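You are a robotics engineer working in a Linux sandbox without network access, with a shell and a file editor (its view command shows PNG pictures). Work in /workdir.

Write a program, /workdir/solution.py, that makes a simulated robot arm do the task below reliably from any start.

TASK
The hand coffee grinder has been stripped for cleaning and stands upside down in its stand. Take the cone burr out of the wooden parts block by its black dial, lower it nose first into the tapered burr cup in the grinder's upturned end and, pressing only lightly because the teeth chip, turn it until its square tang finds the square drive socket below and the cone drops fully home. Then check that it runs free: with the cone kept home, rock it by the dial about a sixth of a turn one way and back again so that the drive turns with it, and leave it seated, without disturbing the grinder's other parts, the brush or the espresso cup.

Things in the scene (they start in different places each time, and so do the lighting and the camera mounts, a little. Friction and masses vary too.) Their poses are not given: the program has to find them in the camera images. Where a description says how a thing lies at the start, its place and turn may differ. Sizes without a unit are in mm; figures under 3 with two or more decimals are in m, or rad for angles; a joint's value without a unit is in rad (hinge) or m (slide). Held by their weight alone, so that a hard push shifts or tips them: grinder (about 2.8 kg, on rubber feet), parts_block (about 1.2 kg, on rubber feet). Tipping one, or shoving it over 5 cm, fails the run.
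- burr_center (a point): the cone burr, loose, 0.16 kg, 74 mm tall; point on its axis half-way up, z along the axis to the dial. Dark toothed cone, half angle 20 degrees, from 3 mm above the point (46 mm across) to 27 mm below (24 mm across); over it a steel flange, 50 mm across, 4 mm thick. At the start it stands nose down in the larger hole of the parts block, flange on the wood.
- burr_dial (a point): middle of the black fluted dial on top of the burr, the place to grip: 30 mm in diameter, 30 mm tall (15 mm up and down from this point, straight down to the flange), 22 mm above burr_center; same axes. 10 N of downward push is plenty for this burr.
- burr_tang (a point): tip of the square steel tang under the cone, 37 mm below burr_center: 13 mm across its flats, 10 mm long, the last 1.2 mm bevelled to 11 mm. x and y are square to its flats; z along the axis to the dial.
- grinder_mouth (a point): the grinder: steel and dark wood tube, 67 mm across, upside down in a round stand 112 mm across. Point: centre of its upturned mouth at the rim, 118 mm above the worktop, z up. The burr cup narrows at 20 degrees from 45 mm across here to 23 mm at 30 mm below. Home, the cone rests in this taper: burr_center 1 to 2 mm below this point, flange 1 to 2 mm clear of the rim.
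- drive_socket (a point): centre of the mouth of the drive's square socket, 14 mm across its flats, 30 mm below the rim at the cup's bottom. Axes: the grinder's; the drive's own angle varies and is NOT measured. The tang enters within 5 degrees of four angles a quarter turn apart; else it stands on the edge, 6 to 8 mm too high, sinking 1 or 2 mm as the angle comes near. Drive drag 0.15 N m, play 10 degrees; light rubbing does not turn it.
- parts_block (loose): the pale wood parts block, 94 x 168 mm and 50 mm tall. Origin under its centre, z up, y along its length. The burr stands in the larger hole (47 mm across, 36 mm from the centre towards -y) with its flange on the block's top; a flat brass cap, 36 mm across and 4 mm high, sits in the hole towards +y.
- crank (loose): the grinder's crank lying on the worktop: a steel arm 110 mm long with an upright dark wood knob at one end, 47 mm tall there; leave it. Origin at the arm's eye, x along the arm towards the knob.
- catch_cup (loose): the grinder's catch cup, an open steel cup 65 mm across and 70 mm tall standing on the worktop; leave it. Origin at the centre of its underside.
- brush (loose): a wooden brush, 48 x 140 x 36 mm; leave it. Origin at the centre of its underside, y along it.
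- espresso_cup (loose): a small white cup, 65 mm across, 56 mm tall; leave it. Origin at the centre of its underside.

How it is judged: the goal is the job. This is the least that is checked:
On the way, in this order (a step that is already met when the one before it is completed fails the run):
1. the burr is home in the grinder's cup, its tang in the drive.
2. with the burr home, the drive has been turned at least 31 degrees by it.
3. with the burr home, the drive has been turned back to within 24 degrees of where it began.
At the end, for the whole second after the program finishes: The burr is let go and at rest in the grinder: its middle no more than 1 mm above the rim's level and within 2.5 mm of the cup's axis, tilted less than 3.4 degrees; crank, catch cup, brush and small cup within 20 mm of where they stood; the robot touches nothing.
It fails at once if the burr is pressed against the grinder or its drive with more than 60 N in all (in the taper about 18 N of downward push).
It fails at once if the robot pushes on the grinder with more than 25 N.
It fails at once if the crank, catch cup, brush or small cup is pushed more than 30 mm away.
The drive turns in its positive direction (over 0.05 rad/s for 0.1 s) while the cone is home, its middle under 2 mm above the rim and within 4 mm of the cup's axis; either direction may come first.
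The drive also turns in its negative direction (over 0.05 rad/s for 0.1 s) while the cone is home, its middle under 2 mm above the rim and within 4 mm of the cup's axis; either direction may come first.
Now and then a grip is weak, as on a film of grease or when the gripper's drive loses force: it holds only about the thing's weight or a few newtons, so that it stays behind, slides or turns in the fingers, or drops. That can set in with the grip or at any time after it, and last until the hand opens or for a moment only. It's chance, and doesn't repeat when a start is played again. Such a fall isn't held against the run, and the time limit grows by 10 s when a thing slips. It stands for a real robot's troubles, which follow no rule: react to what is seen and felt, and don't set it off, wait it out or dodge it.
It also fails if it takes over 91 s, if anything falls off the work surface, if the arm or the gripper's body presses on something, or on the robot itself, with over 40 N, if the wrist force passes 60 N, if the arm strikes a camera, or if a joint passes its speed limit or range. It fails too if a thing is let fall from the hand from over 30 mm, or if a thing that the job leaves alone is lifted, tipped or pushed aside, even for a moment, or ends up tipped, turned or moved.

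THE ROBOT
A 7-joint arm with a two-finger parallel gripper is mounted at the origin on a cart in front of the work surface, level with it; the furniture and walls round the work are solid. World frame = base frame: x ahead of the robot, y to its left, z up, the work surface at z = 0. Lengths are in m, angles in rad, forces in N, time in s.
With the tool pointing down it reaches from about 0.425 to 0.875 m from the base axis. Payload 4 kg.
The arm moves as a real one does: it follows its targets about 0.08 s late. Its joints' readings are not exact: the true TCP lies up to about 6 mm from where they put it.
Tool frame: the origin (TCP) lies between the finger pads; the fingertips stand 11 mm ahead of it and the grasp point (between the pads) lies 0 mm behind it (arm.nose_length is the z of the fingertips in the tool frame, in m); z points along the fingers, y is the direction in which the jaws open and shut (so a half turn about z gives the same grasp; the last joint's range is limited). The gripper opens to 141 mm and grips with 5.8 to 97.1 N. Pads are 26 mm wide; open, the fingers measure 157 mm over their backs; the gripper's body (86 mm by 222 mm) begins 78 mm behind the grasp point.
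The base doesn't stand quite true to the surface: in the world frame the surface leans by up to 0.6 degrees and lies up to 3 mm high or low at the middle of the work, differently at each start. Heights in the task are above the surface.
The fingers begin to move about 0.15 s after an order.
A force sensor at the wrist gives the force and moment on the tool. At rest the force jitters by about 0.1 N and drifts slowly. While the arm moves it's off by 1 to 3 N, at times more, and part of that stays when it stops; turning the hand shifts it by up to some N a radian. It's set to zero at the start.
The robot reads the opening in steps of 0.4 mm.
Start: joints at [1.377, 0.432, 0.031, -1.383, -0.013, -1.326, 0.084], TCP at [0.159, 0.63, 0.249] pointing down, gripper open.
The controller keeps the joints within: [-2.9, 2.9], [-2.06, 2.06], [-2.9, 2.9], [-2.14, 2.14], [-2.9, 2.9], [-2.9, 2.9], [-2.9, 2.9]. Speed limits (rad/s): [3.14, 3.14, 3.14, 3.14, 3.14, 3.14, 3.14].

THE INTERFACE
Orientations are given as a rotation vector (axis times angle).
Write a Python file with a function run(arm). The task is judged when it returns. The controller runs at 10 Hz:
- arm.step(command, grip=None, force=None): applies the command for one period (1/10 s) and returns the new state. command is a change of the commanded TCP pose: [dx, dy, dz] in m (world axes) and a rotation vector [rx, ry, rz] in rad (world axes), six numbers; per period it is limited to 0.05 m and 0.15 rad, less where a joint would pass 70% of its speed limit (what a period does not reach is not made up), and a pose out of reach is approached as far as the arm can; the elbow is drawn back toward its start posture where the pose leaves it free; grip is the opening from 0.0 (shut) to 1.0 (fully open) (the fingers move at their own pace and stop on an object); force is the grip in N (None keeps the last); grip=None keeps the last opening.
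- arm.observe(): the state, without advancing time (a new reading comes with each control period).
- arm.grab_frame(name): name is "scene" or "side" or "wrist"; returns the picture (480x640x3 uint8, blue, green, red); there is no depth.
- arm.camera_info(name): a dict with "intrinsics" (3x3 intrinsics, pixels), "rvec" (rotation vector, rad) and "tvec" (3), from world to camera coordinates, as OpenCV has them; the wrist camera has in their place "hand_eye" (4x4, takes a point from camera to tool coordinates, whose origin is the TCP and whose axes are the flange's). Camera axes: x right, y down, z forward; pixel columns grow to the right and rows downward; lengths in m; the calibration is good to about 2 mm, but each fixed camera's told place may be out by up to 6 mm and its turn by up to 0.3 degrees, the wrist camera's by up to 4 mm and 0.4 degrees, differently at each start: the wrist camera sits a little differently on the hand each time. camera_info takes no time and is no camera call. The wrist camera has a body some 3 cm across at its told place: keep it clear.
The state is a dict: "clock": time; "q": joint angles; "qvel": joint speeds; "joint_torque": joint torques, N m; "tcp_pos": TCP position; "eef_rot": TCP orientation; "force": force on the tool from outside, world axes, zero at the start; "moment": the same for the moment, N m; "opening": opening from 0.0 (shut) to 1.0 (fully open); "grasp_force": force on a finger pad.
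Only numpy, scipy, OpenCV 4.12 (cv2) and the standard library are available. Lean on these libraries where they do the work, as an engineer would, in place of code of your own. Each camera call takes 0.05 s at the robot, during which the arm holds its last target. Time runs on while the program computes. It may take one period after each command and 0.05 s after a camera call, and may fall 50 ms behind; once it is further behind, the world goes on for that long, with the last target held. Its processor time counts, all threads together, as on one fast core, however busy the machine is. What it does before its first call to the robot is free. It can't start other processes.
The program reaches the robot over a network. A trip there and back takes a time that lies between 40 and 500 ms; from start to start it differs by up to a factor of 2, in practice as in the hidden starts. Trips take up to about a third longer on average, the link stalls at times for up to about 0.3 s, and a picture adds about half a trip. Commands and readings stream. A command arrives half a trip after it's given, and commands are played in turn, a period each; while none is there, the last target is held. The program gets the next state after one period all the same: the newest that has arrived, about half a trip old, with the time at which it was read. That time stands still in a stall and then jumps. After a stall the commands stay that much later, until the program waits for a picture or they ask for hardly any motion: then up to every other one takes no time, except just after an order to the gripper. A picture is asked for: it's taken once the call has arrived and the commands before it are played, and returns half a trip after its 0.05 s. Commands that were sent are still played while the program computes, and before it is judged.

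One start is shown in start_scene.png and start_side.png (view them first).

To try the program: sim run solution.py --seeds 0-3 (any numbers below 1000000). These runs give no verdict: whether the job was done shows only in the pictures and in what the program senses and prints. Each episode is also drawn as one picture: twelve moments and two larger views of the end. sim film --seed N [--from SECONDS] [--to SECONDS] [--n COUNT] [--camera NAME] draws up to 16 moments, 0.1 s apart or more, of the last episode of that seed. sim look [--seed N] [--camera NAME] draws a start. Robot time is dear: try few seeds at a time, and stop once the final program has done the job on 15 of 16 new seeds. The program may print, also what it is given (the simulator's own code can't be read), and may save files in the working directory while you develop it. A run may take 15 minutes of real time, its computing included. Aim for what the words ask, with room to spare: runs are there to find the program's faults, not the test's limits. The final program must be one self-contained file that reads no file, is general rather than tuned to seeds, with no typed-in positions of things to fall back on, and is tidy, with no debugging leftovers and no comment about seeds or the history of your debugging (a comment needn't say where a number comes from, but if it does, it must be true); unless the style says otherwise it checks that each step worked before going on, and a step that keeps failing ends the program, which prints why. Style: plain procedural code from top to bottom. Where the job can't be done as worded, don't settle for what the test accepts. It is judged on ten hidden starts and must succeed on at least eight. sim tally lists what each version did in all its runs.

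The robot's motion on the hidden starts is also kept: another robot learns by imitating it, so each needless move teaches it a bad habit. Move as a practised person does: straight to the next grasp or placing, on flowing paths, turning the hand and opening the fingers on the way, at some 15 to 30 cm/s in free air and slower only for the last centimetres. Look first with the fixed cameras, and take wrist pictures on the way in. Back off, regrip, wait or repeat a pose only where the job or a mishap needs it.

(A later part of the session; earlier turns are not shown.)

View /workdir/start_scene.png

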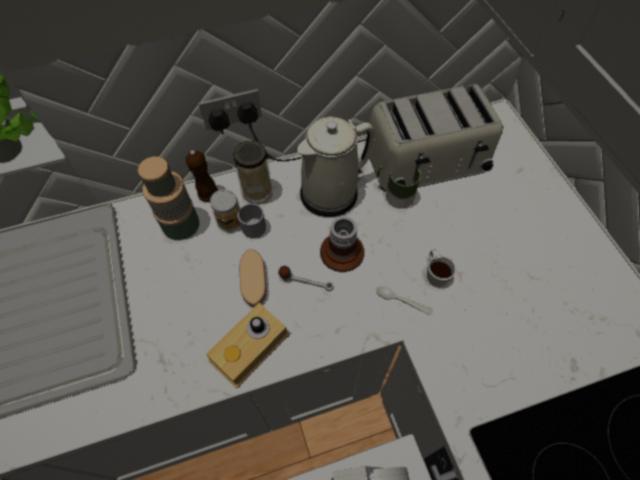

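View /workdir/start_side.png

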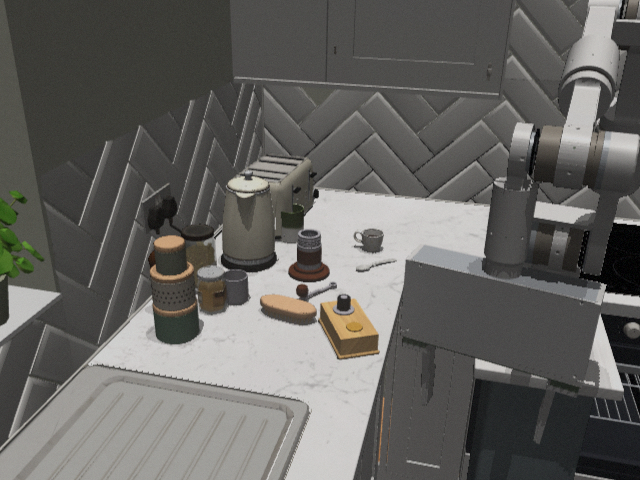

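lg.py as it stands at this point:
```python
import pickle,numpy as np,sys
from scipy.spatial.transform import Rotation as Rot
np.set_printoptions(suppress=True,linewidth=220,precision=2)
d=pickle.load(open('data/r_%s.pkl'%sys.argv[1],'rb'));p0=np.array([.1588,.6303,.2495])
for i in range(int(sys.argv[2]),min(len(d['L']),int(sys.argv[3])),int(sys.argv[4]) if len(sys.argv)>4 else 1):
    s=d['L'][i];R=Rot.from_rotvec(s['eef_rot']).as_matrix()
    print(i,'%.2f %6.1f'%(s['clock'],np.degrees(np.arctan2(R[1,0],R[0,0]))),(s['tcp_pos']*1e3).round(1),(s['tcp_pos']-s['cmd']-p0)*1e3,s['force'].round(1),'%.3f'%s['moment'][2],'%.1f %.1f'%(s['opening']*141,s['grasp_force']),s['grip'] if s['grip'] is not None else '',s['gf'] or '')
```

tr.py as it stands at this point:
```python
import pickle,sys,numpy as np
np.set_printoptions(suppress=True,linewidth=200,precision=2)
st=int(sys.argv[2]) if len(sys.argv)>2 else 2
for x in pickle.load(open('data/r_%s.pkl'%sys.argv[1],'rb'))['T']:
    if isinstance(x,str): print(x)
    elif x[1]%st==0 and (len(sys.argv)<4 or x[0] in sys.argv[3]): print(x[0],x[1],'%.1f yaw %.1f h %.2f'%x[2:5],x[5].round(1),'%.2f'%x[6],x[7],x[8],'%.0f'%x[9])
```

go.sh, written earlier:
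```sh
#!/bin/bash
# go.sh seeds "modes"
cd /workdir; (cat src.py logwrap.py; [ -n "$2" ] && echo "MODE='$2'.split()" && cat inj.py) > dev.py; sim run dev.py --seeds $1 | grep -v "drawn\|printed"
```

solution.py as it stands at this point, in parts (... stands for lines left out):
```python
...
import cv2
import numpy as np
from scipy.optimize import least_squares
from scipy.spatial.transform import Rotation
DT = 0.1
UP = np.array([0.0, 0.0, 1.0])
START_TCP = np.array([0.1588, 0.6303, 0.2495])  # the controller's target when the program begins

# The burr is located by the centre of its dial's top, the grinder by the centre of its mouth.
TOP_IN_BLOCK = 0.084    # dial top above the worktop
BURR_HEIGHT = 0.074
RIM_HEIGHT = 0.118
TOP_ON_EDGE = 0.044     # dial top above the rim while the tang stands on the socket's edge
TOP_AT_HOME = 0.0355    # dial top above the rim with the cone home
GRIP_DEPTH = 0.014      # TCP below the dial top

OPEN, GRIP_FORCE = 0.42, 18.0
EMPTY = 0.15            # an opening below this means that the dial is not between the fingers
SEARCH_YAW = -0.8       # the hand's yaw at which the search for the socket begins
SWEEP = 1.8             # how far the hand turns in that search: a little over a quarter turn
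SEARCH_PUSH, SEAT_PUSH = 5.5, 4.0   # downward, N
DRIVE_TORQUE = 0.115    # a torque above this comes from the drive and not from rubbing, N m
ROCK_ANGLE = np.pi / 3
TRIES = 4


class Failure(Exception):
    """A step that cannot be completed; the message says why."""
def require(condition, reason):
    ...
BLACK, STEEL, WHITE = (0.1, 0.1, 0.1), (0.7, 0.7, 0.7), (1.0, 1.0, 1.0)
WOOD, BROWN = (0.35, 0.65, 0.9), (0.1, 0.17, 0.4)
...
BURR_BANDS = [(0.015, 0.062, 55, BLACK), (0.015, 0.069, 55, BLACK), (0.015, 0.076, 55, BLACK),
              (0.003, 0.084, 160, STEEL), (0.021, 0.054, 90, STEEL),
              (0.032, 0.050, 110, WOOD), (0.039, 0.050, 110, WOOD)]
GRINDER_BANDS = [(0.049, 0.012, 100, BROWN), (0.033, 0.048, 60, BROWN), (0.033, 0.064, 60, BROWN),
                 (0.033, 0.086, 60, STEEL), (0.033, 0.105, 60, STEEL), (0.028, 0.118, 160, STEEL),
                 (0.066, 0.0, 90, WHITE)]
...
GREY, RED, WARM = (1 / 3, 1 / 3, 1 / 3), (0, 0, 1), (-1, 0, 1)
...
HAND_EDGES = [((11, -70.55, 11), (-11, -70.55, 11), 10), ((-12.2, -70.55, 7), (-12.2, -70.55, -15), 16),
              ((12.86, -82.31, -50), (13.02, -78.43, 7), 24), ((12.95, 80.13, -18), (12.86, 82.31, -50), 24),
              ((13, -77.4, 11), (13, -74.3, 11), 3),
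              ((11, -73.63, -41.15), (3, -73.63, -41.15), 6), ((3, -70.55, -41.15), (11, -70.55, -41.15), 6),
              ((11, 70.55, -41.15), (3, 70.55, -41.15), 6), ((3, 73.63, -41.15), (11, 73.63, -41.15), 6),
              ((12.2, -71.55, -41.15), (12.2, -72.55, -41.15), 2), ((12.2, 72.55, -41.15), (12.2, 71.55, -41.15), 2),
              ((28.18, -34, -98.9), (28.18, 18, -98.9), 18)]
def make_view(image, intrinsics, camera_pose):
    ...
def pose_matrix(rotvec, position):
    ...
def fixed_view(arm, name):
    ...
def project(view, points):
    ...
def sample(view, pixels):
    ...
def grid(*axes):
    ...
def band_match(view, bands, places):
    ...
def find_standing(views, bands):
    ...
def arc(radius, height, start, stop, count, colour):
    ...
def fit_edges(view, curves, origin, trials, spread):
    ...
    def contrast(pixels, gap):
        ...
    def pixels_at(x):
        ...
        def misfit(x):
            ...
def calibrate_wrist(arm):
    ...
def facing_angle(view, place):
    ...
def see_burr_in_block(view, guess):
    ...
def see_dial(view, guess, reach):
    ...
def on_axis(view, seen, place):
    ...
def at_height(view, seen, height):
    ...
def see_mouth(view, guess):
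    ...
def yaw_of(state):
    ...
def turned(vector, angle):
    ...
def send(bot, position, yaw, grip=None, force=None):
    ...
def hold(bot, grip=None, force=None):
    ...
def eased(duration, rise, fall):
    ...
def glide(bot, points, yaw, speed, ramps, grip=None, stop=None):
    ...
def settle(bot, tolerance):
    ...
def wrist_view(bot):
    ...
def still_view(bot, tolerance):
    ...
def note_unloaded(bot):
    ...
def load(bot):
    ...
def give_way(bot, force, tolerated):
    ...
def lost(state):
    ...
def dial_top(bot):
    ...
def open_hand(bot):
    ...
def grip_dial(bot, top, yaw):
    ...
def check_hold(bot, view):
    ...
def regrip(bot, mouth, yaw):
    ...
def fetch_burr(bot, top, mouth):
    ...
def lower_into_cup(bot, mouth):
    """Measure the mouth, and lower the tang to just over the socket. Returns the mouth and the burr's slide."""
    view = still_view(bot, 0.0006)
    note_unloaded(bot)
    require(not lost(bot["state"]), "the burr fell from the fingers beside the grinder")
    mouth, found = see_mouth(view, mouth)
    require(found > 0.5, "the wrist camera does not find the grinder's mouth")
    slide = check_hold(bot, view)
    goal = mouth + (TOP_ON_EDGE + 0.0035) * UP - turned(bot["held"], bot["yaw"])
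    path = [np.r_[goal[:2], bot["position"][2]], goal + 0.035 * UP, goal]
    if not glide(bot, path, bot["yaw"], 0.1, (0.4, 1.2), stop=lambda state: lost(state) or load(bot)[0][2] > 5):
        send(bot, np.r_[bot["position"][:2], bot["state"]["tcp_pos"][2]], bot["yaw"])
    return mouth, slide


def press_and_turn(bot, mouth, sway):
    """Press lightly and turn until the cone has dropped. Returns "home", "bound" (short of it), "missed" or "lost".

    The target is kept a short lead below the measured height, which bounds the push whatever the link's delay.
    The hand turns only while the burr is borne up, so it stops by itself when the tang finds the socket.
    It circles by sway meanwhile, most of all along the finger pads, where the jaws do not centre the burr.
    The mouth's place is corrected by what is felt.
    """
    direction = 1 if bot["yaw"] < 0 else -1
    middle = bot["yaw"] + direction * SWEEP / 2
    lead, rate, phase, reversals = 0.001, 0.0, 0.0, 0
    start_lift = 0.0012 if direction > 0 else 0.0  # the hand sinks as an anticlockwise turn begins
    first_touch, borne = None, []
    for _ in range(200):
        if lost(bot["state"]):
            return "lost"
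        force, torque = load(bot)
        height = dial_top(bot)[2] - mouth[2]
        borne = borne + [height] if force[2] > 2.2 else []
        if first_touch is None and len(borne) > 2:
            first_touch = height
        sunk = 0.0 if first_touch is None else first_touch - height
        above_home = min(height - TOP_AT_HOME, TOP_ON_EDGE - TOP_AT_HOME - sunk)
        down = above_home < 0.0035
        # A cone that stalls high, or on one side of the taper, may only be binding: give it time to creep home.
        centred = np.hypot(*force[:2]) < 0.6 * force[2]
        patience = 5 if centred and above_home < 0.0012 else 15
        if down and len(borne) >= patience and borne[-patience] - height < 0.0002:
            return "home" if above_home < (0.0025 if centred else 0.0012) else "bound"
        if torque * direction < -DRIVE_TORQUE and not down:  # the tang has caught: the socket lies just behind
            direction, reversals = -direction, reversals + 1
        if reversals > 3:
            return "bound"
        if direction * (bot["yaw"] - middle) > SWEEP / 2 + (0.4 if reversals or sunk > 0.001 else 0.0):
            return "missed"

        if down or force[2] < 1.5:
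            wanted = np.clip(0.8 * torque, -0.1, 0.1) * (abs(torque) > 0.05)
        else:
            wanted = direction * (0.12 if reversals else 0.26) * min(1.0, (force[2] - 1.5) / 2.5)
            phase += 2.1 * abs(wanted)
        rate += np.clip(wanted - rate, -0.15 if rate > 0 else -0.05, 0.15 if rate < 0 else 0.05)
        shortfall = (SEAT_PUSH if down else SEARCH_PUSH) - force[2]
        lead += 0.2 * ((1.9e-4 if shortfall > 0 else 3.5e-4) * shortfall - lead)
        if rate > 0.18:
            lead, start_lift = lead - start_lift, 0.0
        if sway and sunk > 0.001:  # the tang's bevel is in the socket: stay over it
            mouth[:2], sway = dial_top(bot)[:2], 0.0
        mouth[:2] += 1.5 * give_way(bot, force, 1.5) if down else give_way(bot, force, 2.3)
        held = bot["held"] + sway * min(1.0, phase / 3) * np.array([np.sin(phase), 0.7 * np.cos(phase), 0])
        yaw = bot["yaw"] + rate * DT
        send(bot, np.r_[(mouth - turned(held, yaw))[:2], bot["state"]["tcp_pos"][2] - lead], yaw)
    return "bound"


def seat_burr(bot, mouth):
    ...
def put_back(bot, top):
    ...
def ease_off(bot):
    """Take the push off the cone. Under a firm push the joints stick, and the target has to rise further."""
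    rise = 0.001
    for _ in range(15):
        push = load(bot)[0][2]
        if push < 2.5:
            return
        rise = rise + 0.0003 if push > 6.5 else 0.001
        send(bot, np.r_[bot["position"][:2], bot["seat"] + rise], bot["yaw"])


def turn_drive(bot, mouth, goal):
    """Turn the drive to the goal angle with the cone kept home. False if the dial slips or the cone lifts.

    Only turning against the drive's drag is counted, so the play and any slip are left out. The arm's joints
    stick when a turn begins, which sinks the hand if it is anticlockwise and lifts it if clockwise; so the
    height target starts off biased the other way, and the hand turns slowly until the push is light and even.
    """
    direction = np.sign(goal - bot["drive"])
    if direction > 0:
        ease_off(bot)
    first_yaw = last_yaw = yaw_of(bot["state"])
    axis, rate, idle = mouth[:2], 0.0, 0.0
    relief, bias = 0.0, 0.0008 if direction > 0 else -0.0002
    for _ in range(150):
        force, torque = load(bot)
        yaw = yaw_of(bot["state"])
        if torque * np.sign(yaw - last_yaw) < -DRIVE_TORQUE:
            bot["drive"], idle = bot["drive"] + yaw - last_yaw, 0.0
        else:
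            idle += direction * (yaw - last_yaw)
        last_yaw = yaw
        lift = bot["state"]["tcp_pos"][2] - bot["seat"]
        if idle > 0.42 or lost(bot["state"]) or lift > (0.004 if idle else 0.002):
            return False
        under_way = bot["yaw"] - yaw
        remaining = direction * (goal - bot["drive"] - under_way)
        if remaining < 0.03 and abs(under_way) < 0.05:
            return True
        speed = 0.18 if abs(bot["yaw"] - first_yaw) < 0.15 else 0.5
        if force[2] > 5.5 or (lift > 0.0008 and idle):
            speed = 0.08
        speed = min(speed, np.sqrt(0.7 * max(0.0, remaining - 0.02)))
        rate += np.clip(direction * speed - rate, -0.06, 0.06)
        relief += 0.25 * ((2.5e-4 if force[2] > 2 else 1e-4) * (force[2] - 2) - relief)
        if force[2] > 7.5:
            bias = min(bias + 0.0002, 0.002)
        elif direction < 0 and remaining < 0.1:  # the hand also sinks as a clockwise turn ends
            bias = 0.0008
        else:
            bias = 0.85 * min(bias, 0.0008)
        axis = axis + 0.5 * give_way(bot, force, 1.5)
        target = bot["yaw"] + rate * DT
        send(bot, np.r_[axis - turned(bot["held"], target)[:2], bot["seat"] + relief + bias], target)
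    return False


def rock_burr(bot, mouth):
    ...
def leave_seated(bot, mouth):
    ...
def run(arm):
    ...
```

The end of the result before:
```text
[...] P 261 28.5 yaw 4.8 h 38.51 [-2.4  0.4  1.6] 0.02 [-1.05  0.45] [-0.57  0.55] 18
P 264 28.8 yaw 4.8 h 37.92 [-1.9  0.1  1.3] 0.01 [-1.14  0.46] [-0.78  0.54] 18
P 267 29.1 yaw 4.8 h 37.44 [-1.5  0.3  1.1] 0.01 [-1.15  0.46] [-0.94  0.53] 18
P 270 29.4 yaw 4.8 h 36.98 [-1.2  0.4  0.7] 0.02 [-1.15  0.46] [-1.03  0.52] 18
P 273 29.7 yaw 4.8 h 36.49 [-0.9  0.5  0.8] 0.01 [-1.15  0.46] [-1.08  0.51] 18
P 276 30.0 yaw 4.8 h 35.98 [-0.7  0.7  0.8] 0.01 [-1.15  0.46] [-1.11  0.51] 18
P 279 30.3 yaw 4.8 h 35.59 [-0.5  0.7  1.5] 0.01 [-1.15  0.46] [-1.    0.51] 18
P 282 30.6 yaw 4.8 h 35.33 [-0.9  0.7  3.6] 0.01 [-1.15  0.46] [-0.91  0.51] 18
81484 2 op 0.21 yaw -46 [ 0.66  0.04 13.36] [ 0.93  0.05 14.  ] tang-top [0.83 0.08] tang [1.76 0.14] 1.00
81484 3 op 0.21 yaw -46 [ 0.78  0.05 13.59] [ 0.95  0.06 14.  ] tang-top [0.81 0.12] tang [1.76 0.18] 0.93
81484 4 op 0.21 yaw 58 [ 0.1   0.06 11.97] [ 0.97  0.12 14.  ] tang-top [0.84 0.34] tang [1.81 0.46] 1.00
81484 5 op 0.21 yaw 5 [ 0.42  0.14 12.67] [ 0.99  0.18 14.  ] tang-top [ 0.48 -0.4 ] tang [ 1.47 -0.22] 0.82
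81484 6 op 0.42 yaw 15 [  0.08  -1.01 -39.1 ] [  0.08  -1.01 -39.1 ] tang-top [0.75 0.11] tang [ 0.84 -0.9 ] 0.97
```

```bash
cd /workdir && python lg.py 81484 36 74; python - <<'E'
import pickle,numpy as np
d=pickle.load(open('/workdir/data/r_81484.pkl','rb'));p0=np.array([.1588,.6303,.2495])
for f in d['F']: print(f['name'],f['k'],f['st']['clock'],(f['st']['tcp_pos']-f['cmd']-p0)*1e3)
E
```

```text
36 4.75   16.0 [659.5 187.8 123.4] [-0.51  2.8  -0.65] [ 0.7 -0.   0. ] -0.002 59.1 0.0  
37 4.85   15.8 [659.5 186.2 122. ] [-0.47  1.16 -1.98] [0.7 0.4 0.3] 0.005 59.1 0.0  
38 4.95   15.8 [659.4 185.3 121.1] [-0.56  0.33 -2.94] [ 0.4  0.2 -0.3] -0.001 59.1 0.0  
39 5.05   15.7 [659.7 184.9 121.7] [-0.33 -0.06 -2.28] [ 0.5  0.5 -0.1] 0.002 59.1 0.0  
40 5.16   15.7 [659.9 184.9 122.7] [-0.13 -0.12 -1.32] [0.4 0.4 0.1] 0.000 59.1 0.0  
41 5.26   15.7 [660.  184.8 123.3] [-0.03 -0.16 -0.69] [ 0.7  0.4 -0.3] -0.002 59.1 0.0  
42 5.75   15.7 [660. 185. 124.] [ 0.03 -0.11  0.44] [0.5 0.5 0. ] -0.003 59.1 0.0  
43 5.85   15.7 [660. 185. 124.] [ 0.28 -0.82  4.05] [ 0.5  0.3 -0. ] 0.003 59.1 0.0  
44 5.95   15.7 [660.  185.1 123.7] [ 0.76 -2.11 11.87] [ 0.5  0.5 -0.1] 0.001 59.1 0.0  
45 6.04   15.7 [660.1 185.5 122.2] [ 1.45 -3.39 21.72] [ 0.2  0.2 -0.3] 0.002 59.1 0.0  
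46 6.13   15.7 [660.2 186.5 119.3] [ 1.92 -3.45 29.73] [0.3 0.  0.4] 0.000 59.1 0.0  
47 6.24   15.7 [659.7 188.3 109.7] [ 1.73 -2.34 29.41] [-0.5  0.4  0.5] -0.004 59.1 0.0  
48 6.35   15.7 [658.5 189.9  96.2] [ 0.57 -1.06 23.05] [-0.9  0.1 -1.1] 0.006 59.1 0.0  
49 6.45   15.7 [658.  190.6  85.2] [ 0.09 -0.42 16.83] [ 0.4  0.  -0.4] -0.002 59.1 0.0  
50 6.54   15.7 [657.8 190.9  77.2] [-0.1  -0.17 11.47] [-0.1 -0.3 -0.4] 0.001 59.1 0.0  
51 6.64   15.7 [657.7 191.   70.9] [-0.14 -0.09  6.2 ] [ 0.6  0.7 -0.1] 0.002 59.1 0.0  
52 6.74   15.7 [657.8 191.   67.1] [-0.09 -0.08  2.49] [-0.   0.2  0.3] 0.000 59.1 0.0  
53 6.84   15.7 [657.9 191.   65.3] [-0.01 -0.07  0.68] [ 0.3  0.4 -0.2] 0.005 59.1 0.0 0.0 18.0
54 6.93   15.7 [657.9 191.   64.7] [ 0.07 -0.06  0.1 ] [ 0.3  0.6 -0. ] 0.000 59.1 0.0 0.0 18.0
55 7.04   15.7 [657.8 191.   64.2] [-0.03 -0.07 -0.43] [ 0.1  0.4 -0.2] -0.000 59.1 0.0 0.0 18.0
56 7.15   15.7 [657.7 191.   63.7] [-0.17 -0.09 -0.93] [0.4 0.5 0.1] 0.001 52.3 0.0 0.0 18.0
57 7.24   15.7 [657.6 190.9  63.3] [-0.3  -0.13 -1.33] [0.3 0.7 0.2] 0.002 40.4 0.0 0.0 18.0
58 7.35   15.7 [657.5 190.9  63. ] [-0.38 -0.19 -1.64] [0.4 0.8 1.7] 0.006 29.7 18.0 0.0 18.0
59 7.45   15.7 [657.5 190.9  62.9] [-0.38 -0.18 -1.67] [0.5 0.8 3.5] -0.001 29.7 18.0 0.0 18.0
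60 7.54   15.7 [657.5 190.9  63. ] [-0.38 -0.18 -1.92] [0.7 0.6 1.4] 0.002 29.7 18.0  
61 7.65   15.7 [657.5 190.9  63. ] [-0.38 -0.17 -4.31] [ 0.8  0.5 -0.4] 0.005 29.7 18.0  
62 7.74   15.7 [657.4 191.   63.2] [ -0.5   -0.06 -10.55] [ 0.4  0.6 -1.8] 0.003 29.7 18.0  
63 7.85   15.4 [657.8 191.2  64.8] [  0.01   0.21 -20.48] [ 1.   0.9 -1.7] 0.001 29.7 15.7  
64 7.94   14.7 [655.7 190.5  68.1] [ -1.6   -0.04 -34.38] [ 0.4  0.6 -2.9] 0.005 29.7 18.0  
65 8.04   13.4 [654.3 189.9  77. ] [ -1.15   1.36 -47.68] [ 0.  -0.6 -3.9] 0.001 29.7 18.0  
66 8.14   11.1 [656.6 190.4  92. ] [  7.47   8.31 -57.3 ] [ 0.4 -0.4 -2.1] -0.001 29.7 18.0  
67 8.25    7.7 [655.6 189.4 113.5] [ 20.03  21.19 -56.34] [ 0.8  0.8 -3. ] 0.002 29.7 18.0  
68 8.34    4.1 [651.9 185.7 135.1] [ 34.36  35.99 -47.42] [ 0.6  1.1 -1.3] 0.002 29.7 18.0  
69 8.44   -0.4 [644.5 176.8 159.5] [ 46.32  46.96 -30.38] [ 1.4  2.4 -0.4] 0.004 29.7 18.0  
70 8.55   -5.6 [628.8 159.2 179.1] [ 50.48  49.72 -15.27] [-0.6  1.  -1.9] 0.001 29.7 18.0  
71 8.65  -10.4 [609.3 139.3 189.1] [50.93 50.22 -7.89] [ 0.3  0.8 -0.8] 0.001 29.7 18.0  
72 8.74  -14.9 [589.9 120.3 194.4] [50.8  50.98 -3.92] [ 1.5 -0.2 -0.9] -0.001 29.7 18.0  
73 8.85  -20.0 [567.5  98.1 198.2] [46.4  47.27 -0.7 ] [ 1.2  0.9 -2.3] -0.001 29.7 18.0  
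scene 0 0.2083 [-2.09101263 -0.8922931  -2.43062435]
side 0 0.5083 [-2.09151869 -0.89533766 -2.43178958]
wrist 0 0.7917 [-2.10027789 -0.89138096 -2.43542468]
wrist 42 5.65 [ 0.01335976 -0.06239383  0.00511888]
wrist 87 10.45 [ 3.51981754e-02  1.57194556e+00 -8.29220776e-04]
wrist 87 10.7583 [-0.01828443  0.0640228  -0.01043693]
wrist 195 21.9167 [ 0.04215057 -0.18462779 -0.81035906]
wrist 286 31.325 [-1.21798504e-03  4.49923496e-04 -8.22374601e-01]
wrist 374 40.4583 [-0.05166109  0.33145685 -0.16926554]
```

```bash
cd /workdir && cp solution.py solution_a.py && python - <<'E'
s=open('src.py').read()
def rep(a,b):
    global s
    assert s.count(a)==1,a
    s=s.replace(a,b)
rep("TOP_ON_EDGE = 0.044     #","TOP_ON_EDGE = 0.0432    #")
rep("(TOP_ON_EDGE + 0.0035) * UP","(TOP_ON_EDGE + 0.003) * UP")
rep("SEARCH_PUSH, SEAT_PUSH = 5.5, 4.0   # downward, N\n","SEARCH_PUSH, SEAT_PUSH = 5.0, 4.0   # downward, N\nFIRM_PUSH = 7.5         # above this the arm's joints stick, and its target must rise by some mm to ease the push, N\n")
rep("lead, rate, phase, reversals = 0.001, 0.0, 0.0, 0","lead, relief, rate, phase, reversals = 0.0007, 0.0, 0.0, 0.0, 0")
rep("(0.12 if reversals else 0.26)","(0.12 if reversals or relief else 0.26)")
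rep('''        if rate > 0.18:
''','''        if first_touch is None and above_home > 0.005:  # land gently on the socket's edge
            lead = min(lead, 0.0007)
        if force[2] < 1.5:
            lead = max(lead, 0.0)
        relief = min(relief + 0.00025, 0.002) if force[2] > FIRM_PUSH else 0.0
        if rate > 0.18:
''')
rep('''[2] - lead], yaw)''','''[2] - lead + relief], yaw)''')
rep("(1.9e-4 if shortfall > 0","(2e-4 if shortfall > 0")
rep("        if force[2] > 7.5:\n            bias","        if force[2] > FIRM_PUSH:\n            bias")
rep('''"""Take the push off the cone. Under a firm push the joints stick, and the target has to rise further."""''','''"""Take the push off the cone."""''')
rep("if push > 6.5 else","if push > FIRM_PUSH - 1 else")
open('src.py','w').write(s)
E
F='raw\|coarse\|k[0-9]*\] $\|k0\]'; ./go.sh 102 | grep -v "$F"; python tr.py 81484 2 P | cut -c1-105 | sed -n 8,50p;  ./go.sh 34 | grep -v "$F"; ./go.sh 32 | grep -v "$F"
```

```text
seed 102: ran (34.85 s, 0.13 s of it while the program computed)
  peaks (forces smoothed over 0.04 s; joint_speed as a share of its limit): {'wrist_N': 8.4, 'joint_speed': 0.2}
    [5.5 k42] burr [657.89 191.06  78.71] 1.00
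    [10.6 k87] mouth [456.81 -65.51 112.43] 1.00 [-1.08 -1.58 -0.28]
    [10.6 k87] hold -0.10 1.00
    [23.9 k221] stall -0.56 True 5
    [24.1 k222] seat home [-0.12  0.53 34.94]
    [24.4 k222] hold 0.09 0.98
    The drive is -56 degrees from where it began.
    The drive is -3 degrees from where it began.
    [33.5 k310] end -0.46 -1.58 1.00
    The burr is home and the drive ran free both ways.
    P dur 11.6 yaw -45..3 maxFz 9.7 maxlat 3.2 maxM 0.04 h 34.9..47.3 touch [42.9]
    R dur 7.1 yaw 3..9 maxFz 7.0 maxlat 3.2 maxM 0.30 h 35.5..35.8 touch [35.5]
    rock load est 36 drive -58..0 end -4
    log 81484 q4 -2.00
1 run
P 104 12.2 yaw -45.5 h 47.25 [ 0.2  0.4 -0.5] 0.00 [0. 0.] [0.38 2.64] 18
P 106 12.4 yaw -45.7 h 46.20 [-0.1 -0.3 -0.4] -0.00 [0. 0.] [0.14 1.05] 18
P 108 12.6 yaw -45.8 h 45.90 [ 0.  -0.1  0.1] 0.00 [0. 0.] [0.05 0.58] 18
P 110 12.8 yaw -45.8 h 45.33 [-0.  -0.2  0.1] -0.00 [0. 0.] [-0.06  0.12] 18
P 112 13.1 yaw -45.8 h 44.89 [-0.5  0.1 -0. ] 0.00 [0. 0.] [-0.04  0.02] 18
P 114 13.2 yaw -45.8 h 44.46 [-0.4  0.   0.2] -0.00 [0. 0.] [-0.03  0.01] 18
P 116 13.4 yaw -45.8 h 44.05 [-0.1 -0.2 -0.2] 0.00 [0. 0.] [-0.01  0.02] 18
P 118 13.6 yaw -45.8 h 43.66 [-0.3  0.2  0.1] 0.00 [0. 0.] [-0.01  0.02] 18
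P 120 13.8 yaw -45.8 h 43.32 [-0.5  0.2  1. ] -0.00 [0. 0.] [ 0.02 -0.01] 18
P 122 14.0 yaw -45.8 h 43.09 [-0.5  0.1  2.6] 0.00 [0. 0.] [ 0.1  -0.05] 18
P 124 14.2 yaw -45.7 h 42.87 [-1.1  0.3  5.1] -0.00 [0. 0.] [ 0.17 -0.09] 18
P 126 14.4 yaw -44.9 h 42.60 [-1.  -0.   8.5] -0.01 [0. 0.] [ 0.28 -0.18] 18
P 128 14.6 yaw -42.8 h 42.54 [-2.1  0.4  9.4] -0.03 [0. 0.] [ 0.62 -0.42] 18
P 130 14.8 yaw -40.4 h 42.65 [-1.5 -0.   8.3] -0.03 [-0.01  0.  ] [ 0.78 -0.45] 18
P 132 15.0 yaw -38.9 h 42.98 [-0.1 -0.5  3.4] -0.01 [-0.01  0.  ] [ 0.6  -0.31] 18
P 134 15.2 yaw -37.5 h 43.31 [-0.2 -0.1  1. ] -0.00 [-0.01  0.  ] [0.07 0.14] 18
P 136 15.4 yaw -36.1 h 43.24 [ 0.1 -0.1  1.4] -0.00 [-0.01  0.  ] [0.02 0.06] 18
P 138 15.7 yaw -36.0 h 43.12 [ 0.2 -0.2  2.2] -0.01 [-0.01  0.  ] [0.   0.04] 18
P 140 15.8 yaw -35.9 h 43.01 [ 0.3 -0.1  2.9] -0.00 [-0.01  0.  ] [0.04 0.01] 18
P 142 16.1 yaw -35.2 h 42.90 [ 0.1 -0.   4.5] -0.01 [-0.01  0.  ] [ 0.01 -0.01] 18
P 144 16.2 yaw -33.6 h 42.81 [-0.5  0.   5.2] -0.02 [-0.01  0.  ] [-0.06 -0.05] 18
P 146 16.4 yaw -31.0 h 42.75 [-0.1 -0.1  5.4] -0.02 [-0.01  0.  ] [-0.16 -0.11] 18
P 148 16.6 yaw -28.0 h 42.71 [-0.3 -0.1  5.9] -0.02 [-0.01  0.  ] [-0.18 -0.15] 18
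P 150 16.8 yaw -25.0 h 42.70 [-0.5 -0.7  5.5] -0.03 [-0.01  0.  ] [-0.2  -0.14] 18
P 152 17.1 yaw -21.9 h 42.69 [-0.1 -0.6  4.5] -0.02 [-0.01  0.  ] [-0.22 -0.15] 18
P 154 17.2 yaw -18.9 h 42.67 [-0.4 -0.4  4.2] -0.01 [-0.01  0.  ] [-0.29 -0.17] 18
P 156 17.4 yaw -16.1 h 42.61 [-0.6 -0.6  4. ] -0.02 [-0.01  0.  ] [-0.25 -0.17] 18
P 158 17.6 yaw -13.1 h 42.54 [-0.6 -0.4  4.4] -0.01 [-0.01  0.  ] [-0.22 -0.15] 18
P 160 17.8 yaw -10.1 h 42.44 [-1.2 -0.3  3.5] 0.00 [-0.01  0.  ] [-0.17 -0.1 ] 18
P 162 18.0 yaw -7.1 h 42.23 [-1.  -0.5  2.8] -0.01 [-0.01  0.  ] [-0.1  0.3] 18
P 164 18.2 yaw -4.5 h 42.08 [-0.8  0.2  2.5] -0.00 [-0.01  0.  ] [-0.05  0.4 ] 18
P 166 18.4 yaw -2.6 h 41.76 [-0.3  0.2  1.2] 0.01 [-0.01  0.  ] [-0.09  0.44] 18
P 168 18.6 yaw -1.1 h 41.43 [-0.9  0.3  1.3] 0.01 [-0.01  0.  ] [-0.09  0.43] 18
P 170 18.9 yaw -0.8 h 41.27 [-0.7  1.2  1.7] 0.02 [-0.01  0.  ] [-0.06  0.35] 18
P 172 19.0 yaw -0.8 h 41.14 [-0.8  1.3  1.8] 0.03 [-0.01  0.  ] [-0.01  0.31] 18
P 174 19.2 yaw -0.8 h 41.04 [-1.   1.4  2.2] 0.02 [-0.01  0.  ] [0.01 0.24] 18
P 176 19.4 yaw -0.5 h 40.91 [-0.9  1.7  2.1] 0.02 [-0.01  0.  ] [0.03 0.23] 18
P 178 19.6 yaw 0.1 h 40.73 [-0.7  2.1  1.6] 0.02 [-0.01  0.  ] [0.02 0.2 ] 18
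P 180 19.8 yaw 0.7 h 40.57 [-0.7  1.9  1.5] 0.02 [-0.01  0.  ] [0.02 0.17] 18
P 182 20.0 yaw 0.9 h 40.45 [-0.9  1.8  1.6] 0.02 [-0.01  0.  ] [0.04 0.14] 18
P 184 20.2 yaw 1.0 h 40.36 [-1.   2.1  1.6] 0.02 [-0.01  0.  ] [0.05 0.12] 18
P 186 20.4 yaw 1.1 h 40.02 [-1.1  2.3  1.8] 0.02 [-0.01  0.01] [0.08 0.12] 18
P 188 20.6 yaw 1.2 h 39.63 [-1.   2.2  1.8] 0.02 [-0.02  0.03] [0.04 0.13] 18
seed 34: ran (32.4 s, 0.19 s of it while the program computed)
  peaks (forces smoothed over 0.04 s; joint_speed as a share of its limit): {'wrist_N': 5.39, 'joint_speed': 0.19}
    [4.7 k37] burr [506.52 214.93  78.01] 1.00
    [10.1 k88] mouth [ 579.83 -135.9   110.99] 1.00 [-1.69 -0.83 -1.02]
    [10.1 k88] hold 0.42 1.00
    [20.4 k191] stall -0.12 True 5
    [20.4 k192] seat home [-0.14  0.33 35.37]
    [20.7 k192] hold -0.06 1.00
    The drive is +57 degrees from where it began.
    The drive is +2 degrees from where it began.
    [31.1 k292] end -0.64 -2.02 1.00
    The burr is home and the drive ran free both ways.
    P dur 8.5 yaw -46..-22 maxFz 6.1 maxlat 2.8 maxM 0.03 h 35.4..46.7 touch [42.9]
    R dur 8.2 yaw -22..-20 maxFz 4.2 maxlat 4.1 maxM 0.20 h 35.3..35.7 touch [35.4]
    rock load est 28 drive 0..58 end 3
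    log 55397 q4 -1.84
1 run
seed 32: ran (30.16 s, 0.12 s of it while the program computed)
  peaks (forces smoothed over 0.04 s; joint_speed as a share of its limit): {'wrist_N': 5.92, 'joint_speed': 0.24}
    [4.3 k34] burr [549.65 147.45  81.64] 1.00
    [9.3 k81] mouth [613.79 -67.29 114.88] 1.00 [-0.86  0.26 -0.76]
    [9.3 k81] hold 0.57 1.00
    [19.4 k182] stall 0.17 True 5
    [19.5 k183] seat home [-0.17  0.35 36.02]
    [19.7 k183] hold -0.06 1.00
    The drive is -57 degrees from where it began.
    The drive is -3 degrees from where it began.
    [28.8 k271] end -0.32 -2.57 1.00
    The burr is home and the drive ran free both ways.
    P dur 8.3 yaw -46..1 maxFz 8.1 maxlat 2.9 maxM 0.03 h 36.1..46.7 touch [43.9]
    R dur 7.1 yaw 1..10 maxFz 5.8 maxlat 4.4 maxM 0.23 h 35.5..35.8 touch [35.5]
    rock load est 33 drive -58..0 end -4
    log 63388 q4 -1.78
1 run
```

```bash
cd /workdir && python - <<'E'
s=open('src.py').read()
def rep(a,b):
    global s
    assert s.count(a)==1,a
    s=s.replace(a,b)
rep("GRIP_DEPTH = 0.014      # TCP below the dial top\n","GRIP_DEPTH = 0.014      # TCP below the dial top\nAIM_OFFSET = np.array([-0.0001, 0.0003, 0.0])   # from the mouth as the wrist camera sees it to where the cone seats\n")
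rep('''the grinder's mouth")
    dbg(bot.update''','''the grinder's mouth")
    mouth += AIM_OFFSET
    dbg(bot.update''')
open('src.py','w').write(s)
E
grep -v '^\s*\(dbg\|trace\)(' src.py > solution.py; awk 'length>120' solution.py; sim run solution.py --seeds 200-203 | grep -v "printed:"
```

```text
seed 200: ran (30.97 s, 0.16 s of it while the program computed)
  peaks (forces smoothed over 0.04 s; joint_speed as a share of its limit): {'wrist_N': 7.85, 'joint_speed': 0.25}
    The drive is -57 degrees from where it began.
    The drive is -4 degrees from where it began.
    The burr is home and the drive ran free both ways.
seed 201: ran (34.79 s, 0.12 s of it while the program computed)
  peaks (forces smoothed over 0.04 s; joint_speed as a share of its limit): {'wrist_N': 5.62, 'joint_speed': 0.26}
    The drive is +57 degrees from where it began.
    The drive is +4 degrees from where it began.
    The burr is home and the drive ran free both ways.
seed 202: ran (31.92 s, 0.27 s of it while the program computed)
  peaks (forces smoothed over 0.04 s; joint_speed as a share of its limit): {'wrist_N': 5.09, 'joint_speed': 0.15}
    The drive is +56 degrees from where it began.
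    The drive is +4 degrees from where it began.
    The burr is home and the drive ran free both ways.
seed 203: ran (34.89 s, 0.2 s of it while the program computed)
  peaks (forces smoothed over 0.04 s; joint_speed as a share of its limit): {'wrist_N': 4.5, 'joint_speed': 0.18}
    The drive is -56 degrees from where it began.
    The drive is -4 degrees from where it began.
    The burr is home and the drive ran free both ways.
seed 200 drawn, picture: /workdir/pics/film_68_200.png
seed 201 drawn, picture: /workdir/pics/film_68_201.png
seed 202 drawn, picture: /workdir/pics/film_68_202.png
seed 203 drawn, picture: /workdir/pics/film_68_203.png
4 run
```

```bash
cd /workdir && sim run solution.py --seeds 204-209 | grep -v "printed:"
```

```text
seed 204: ran (34.38 s, 0.14 s of it while the program computed)
  peaks (forces smoothed over 0.04 s; joint_speed as a share of its limit): {'wrist_N': 8.27, 'joint_speed': 0.27}
    The drive is +57 degrees from where it began.
    The drive is +4 degrees from where it began.
    The burr is home and the drive ran free both ways.
seed 205: ran (31.47 s, 0.22 s of it while the program computed)
  peaks (forces smoothed over 0.04 s; joint_speed as a share of its limit): {'wrist_N': 6.94, 'joint_speed': 0.26}
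    The drive is +56 degrees from where it began.
    The drive is +3 degrees from where it began.
    The burr is home and the drive ran free both ways.
seed 206: ran (32.03 s, 0.13 s of it while the program computed)
  peaks (forces smoothed over 0.04 s; joint_speed as a share of its limit): {'wrist_N': 4.66, 'joint_speed': 0.19}
    The drive is -57 degrees from where it began.
    The drive is -3 degrees from where it began.
    The burr is home and the drive ran free both ways.
seed 207: ran (36.36 s, 0.12 s of it while the program computed)
  peaks (forces smoothed over 0.04 s; joint_speed as a share of its limit): {'wrist_N': 6.14, 'joint_speed': 0.17}
    The drive is -56 degrees from where it began.
    The drive is -4 degrees from where it began.
    The burr is home and the drive ran free both ways.
seed 208: ran (36.82 s, 0.18 s of it while the program computed)
  peaks (forces smoothed over 0.04 s; joint_speed as a share of its limit): {'wrist_N': 8.07, 'joint_speed': 0.18}
    The drive is +57 degrees from where it began.
    The drive is +4 degrees from where it began.
    The burr is home and the drive ran free both ways.
seed 209: ran (31.95 s, 0.12 s of it while the program computed)
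  peaks (forces smoothed over 0.04 s; joint_speed as a share of its limit): {'wrist_N': 5.68, 'joint_speed': 0.15}
    The drive is +57 degrees from where it began.
    The drive is +4 degrees from where it began.
    The burr is home and the drive ran free both ways.
seed 204 drawn, picture: /workdir/pics/film_74_204.png
seed 205 drawn, picture: /workdir/pics/film_74_205.png
seed 206 drawn, picture: /workdir/pics/film_74_206.png
seed 207 drawn, picture: /workdir/pics/film_74_207.png
seed 208 drawn, picture: /workdir/pics/film_74_208.png
seed 209 drawn, picture: /workdir/pics/film_74_209.png
6 run
```

```bash
cd /workdir && sim run solution.py --seeds 210-215 | grep -v "printed:"
```

```text
seed 210: ran (34.26 s, 0.14 s of it while the program computed)
  peaks (forces smoothed over 0.04 s; joint_speed as a share of its limit): {'wrist_N': 5.34, 'joint_speed': 0.2}
    The drive is +57 degrees from where it began.
    The drive is +3 degrees from where it began.
    The burr is home and the drive ran free both ways.
seed 211: ran (37.05 s, 0.18 s of it while the program computed)
  peaks (forces smoothed over 0.04 s; joint_speed as a share of its limit): {'wrist_N': 8.45, 'joint_speed': 0.25}
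    The drive is -57 degrees from where it began.
    The drive is -3 degrees from where it began.
    The burr is home and the drive ran free both ways.
seed 212: ran (32.77 s, 0.36 s of it while the program computed)
  peaks (forces smoothed over 0.04 s; joint_speed as a share of its limit): {'wrist_N': 5.17, 'joint_speed': 0.23}
    The drive is +57 degrees from where it began.
    The drive is +3 degrees from where it began.
    The burr is home and the drive ran free both ways.
seed 213: ran (26.97 s, 0.15 s of it while the program computed)
  peaks (forces smoothed over 0.04 s; joint_speed as a share of its limit): {'wrist_N': 6.15, 'joint_speed': 0.26}
    The drive is +57 degrees from where it began.
    The drive is +3 degrees from where it began.
    The burr is home and the drive ran free both ways.
seed 214: ran (49.23 s, 0.15 s of it while the program computed)
  peaks (forces smoothed over 0.04 s; joint_speed as a share of its limit): {'wrist_N': 11.14, 'joint_speed': 0.25}
    The tang did not find the socket in a whole sweep.
    The drive is +56 degrees from where it began.
    The drive is +4 degrees from where it began.
    The burr is home and the drive ran free both ways.
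seed 215: ran (31.3 s, 0.1 s of it while the program computed)
  peaks (forces smoothed over 0.04 s; joint_speed as a share of its limit): {'wrist_N': 5.43, 'joint_speed': 0.22}
    The drive is +57 degrees from where it began.
    The drive is +4 degrees from where it began.
    The burr is home and the drive ran free both ways.
seed 210 drawn, picture: /workdir/pics/film_80_210.png
seed 211 drawn, picture: /workdir/pics/film_80_211.png
seed 212 drawn, picture: /workdir/pics/film_80_212.png
seed 213 drawn, picture: /workdir/pics/film_80_213.png
seed 214 drawn, picture: /workdir/pics/film_80_214.png
seed 215 drawn, picture: /workdir/pics/film_80_215.png
6 run
```

```bash
cd /workdir && python - <<'E'
import cv2,glob,numpy as np
o=[]
for s in range(200,216):
    im=cv2.imread(glob.glob('pics/film_*_%d.png'%s)[0])
    a=cv2.resize(im[815:975,225:385],(240,240),interpolation=cv2.INTER_CUBIC);b=im[800:1040,770:1030]
    t=np.hstack([a,b]);cv2.putText(t,str(s),(3,18),0,.6,(0,0,255),2);o.append(t)
cv2.imwrite('o.png',np.vstack([np.hstack(o[i:i+4]) for i in range(0,16,4)]))
E
sim tally | tail -32; grep -n -i "seed\|dbg\|trace\|open(" solution.py; wc -l solution.py
```

View /workdir/o.png

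```text
versions 1-19: 41 runs
version 20, dev.py: 1 runs, on seeds 23; peak wrist force 8 N, highest fall 0 mm, largest shift of a thing to be left alone 0 mm
version 21, dev.py: 1 runs, on seeds 22; peak wrist force 9 N, highest fall 0 mm, largest shift of a thing to be left alone 0 mm
version 22, dev.py: 1 runs, on seeds 5; peak wrist force 6 N, highest fall 0 mm, largest shift of a thing to be left alone 0 mm
version 23, dev.py: 1 runs, on seeds 22; peak wrist force 9 N, highest fall 0 mm, largest shift of a thing to be left alone 0 mm
version 24, dev.py: 1 runs, on seeds 25; peak wrist force 10 N, highest fall 0 mm, largest shift of a thing to be left alone 0 mm
version 25, dev.py: 1 runs, on seeds 25; peak wrist force 11 N, highest fall 3 mm, largest shift of a thing to be left alone 0 mm
version 26, dev.py: 5 runs, on seeds 30-34; peak wrist force 11 N, highest fall 3 mm, largest shift of a thing to be left alone 0 mm
version 27, dev.py: 4 runs, on seeds 30,33,35-36; peak wrist force 7 N, highest fall 0 mm, largest shift of a thing to be left alone 0 mm
version 28, solution.py: 4 runs, on seeds 100-103; peak wrist force 12 N, highest fall 1 mm, largest shift of a thing to be left alone 0 mm
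version 29, dev.py: 1 runs, on seeds 102; peak wrist force 12 N, highest fall 0 mm, largest shift of a thing to be left alone 0 mm
version 30, dev.py: 3 runs, on seeds 32,34,102; peak wrist force 8 N, highest fall 0 mm, largest shift of a thing to be left alone 0 mm
version 31, solution.py as it stands: 16 runs, on seeds 200-215; peak wrist force 11 N, highest fall 1 mm, largest shift of a thing to be left alone 0 mm
642 solution.py
```

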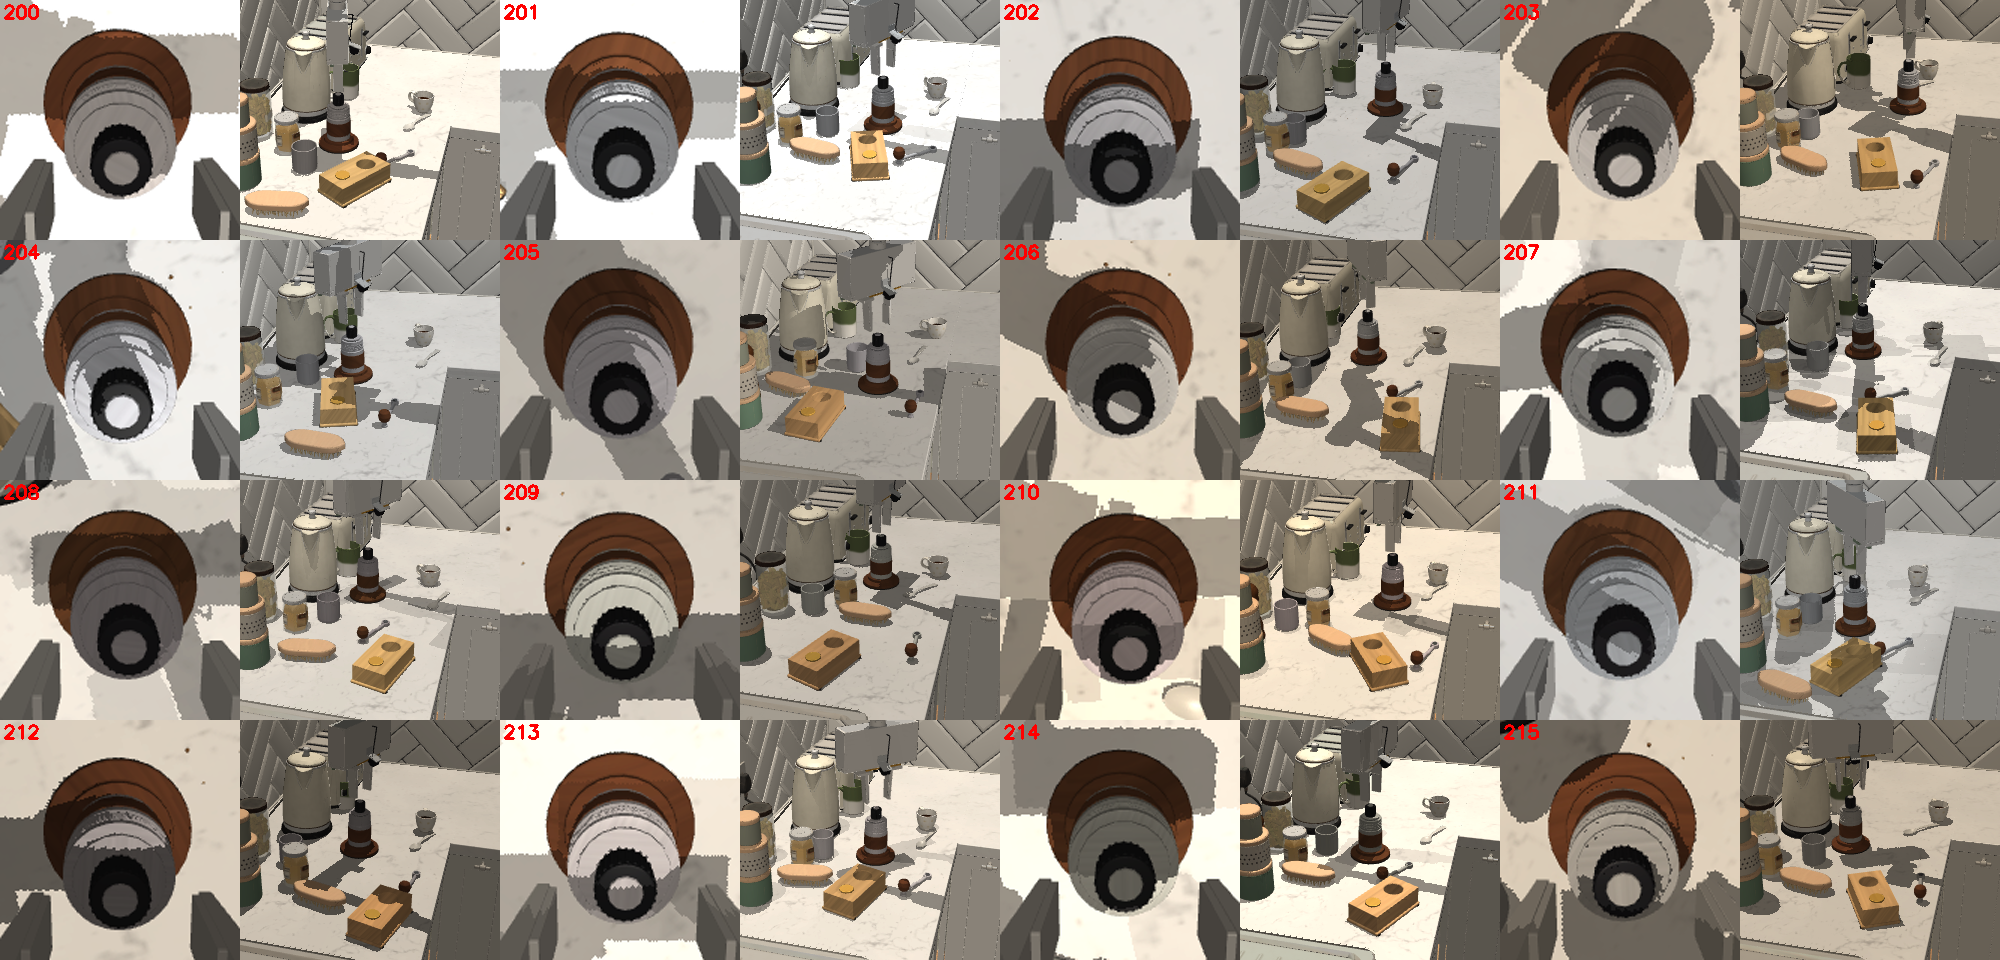

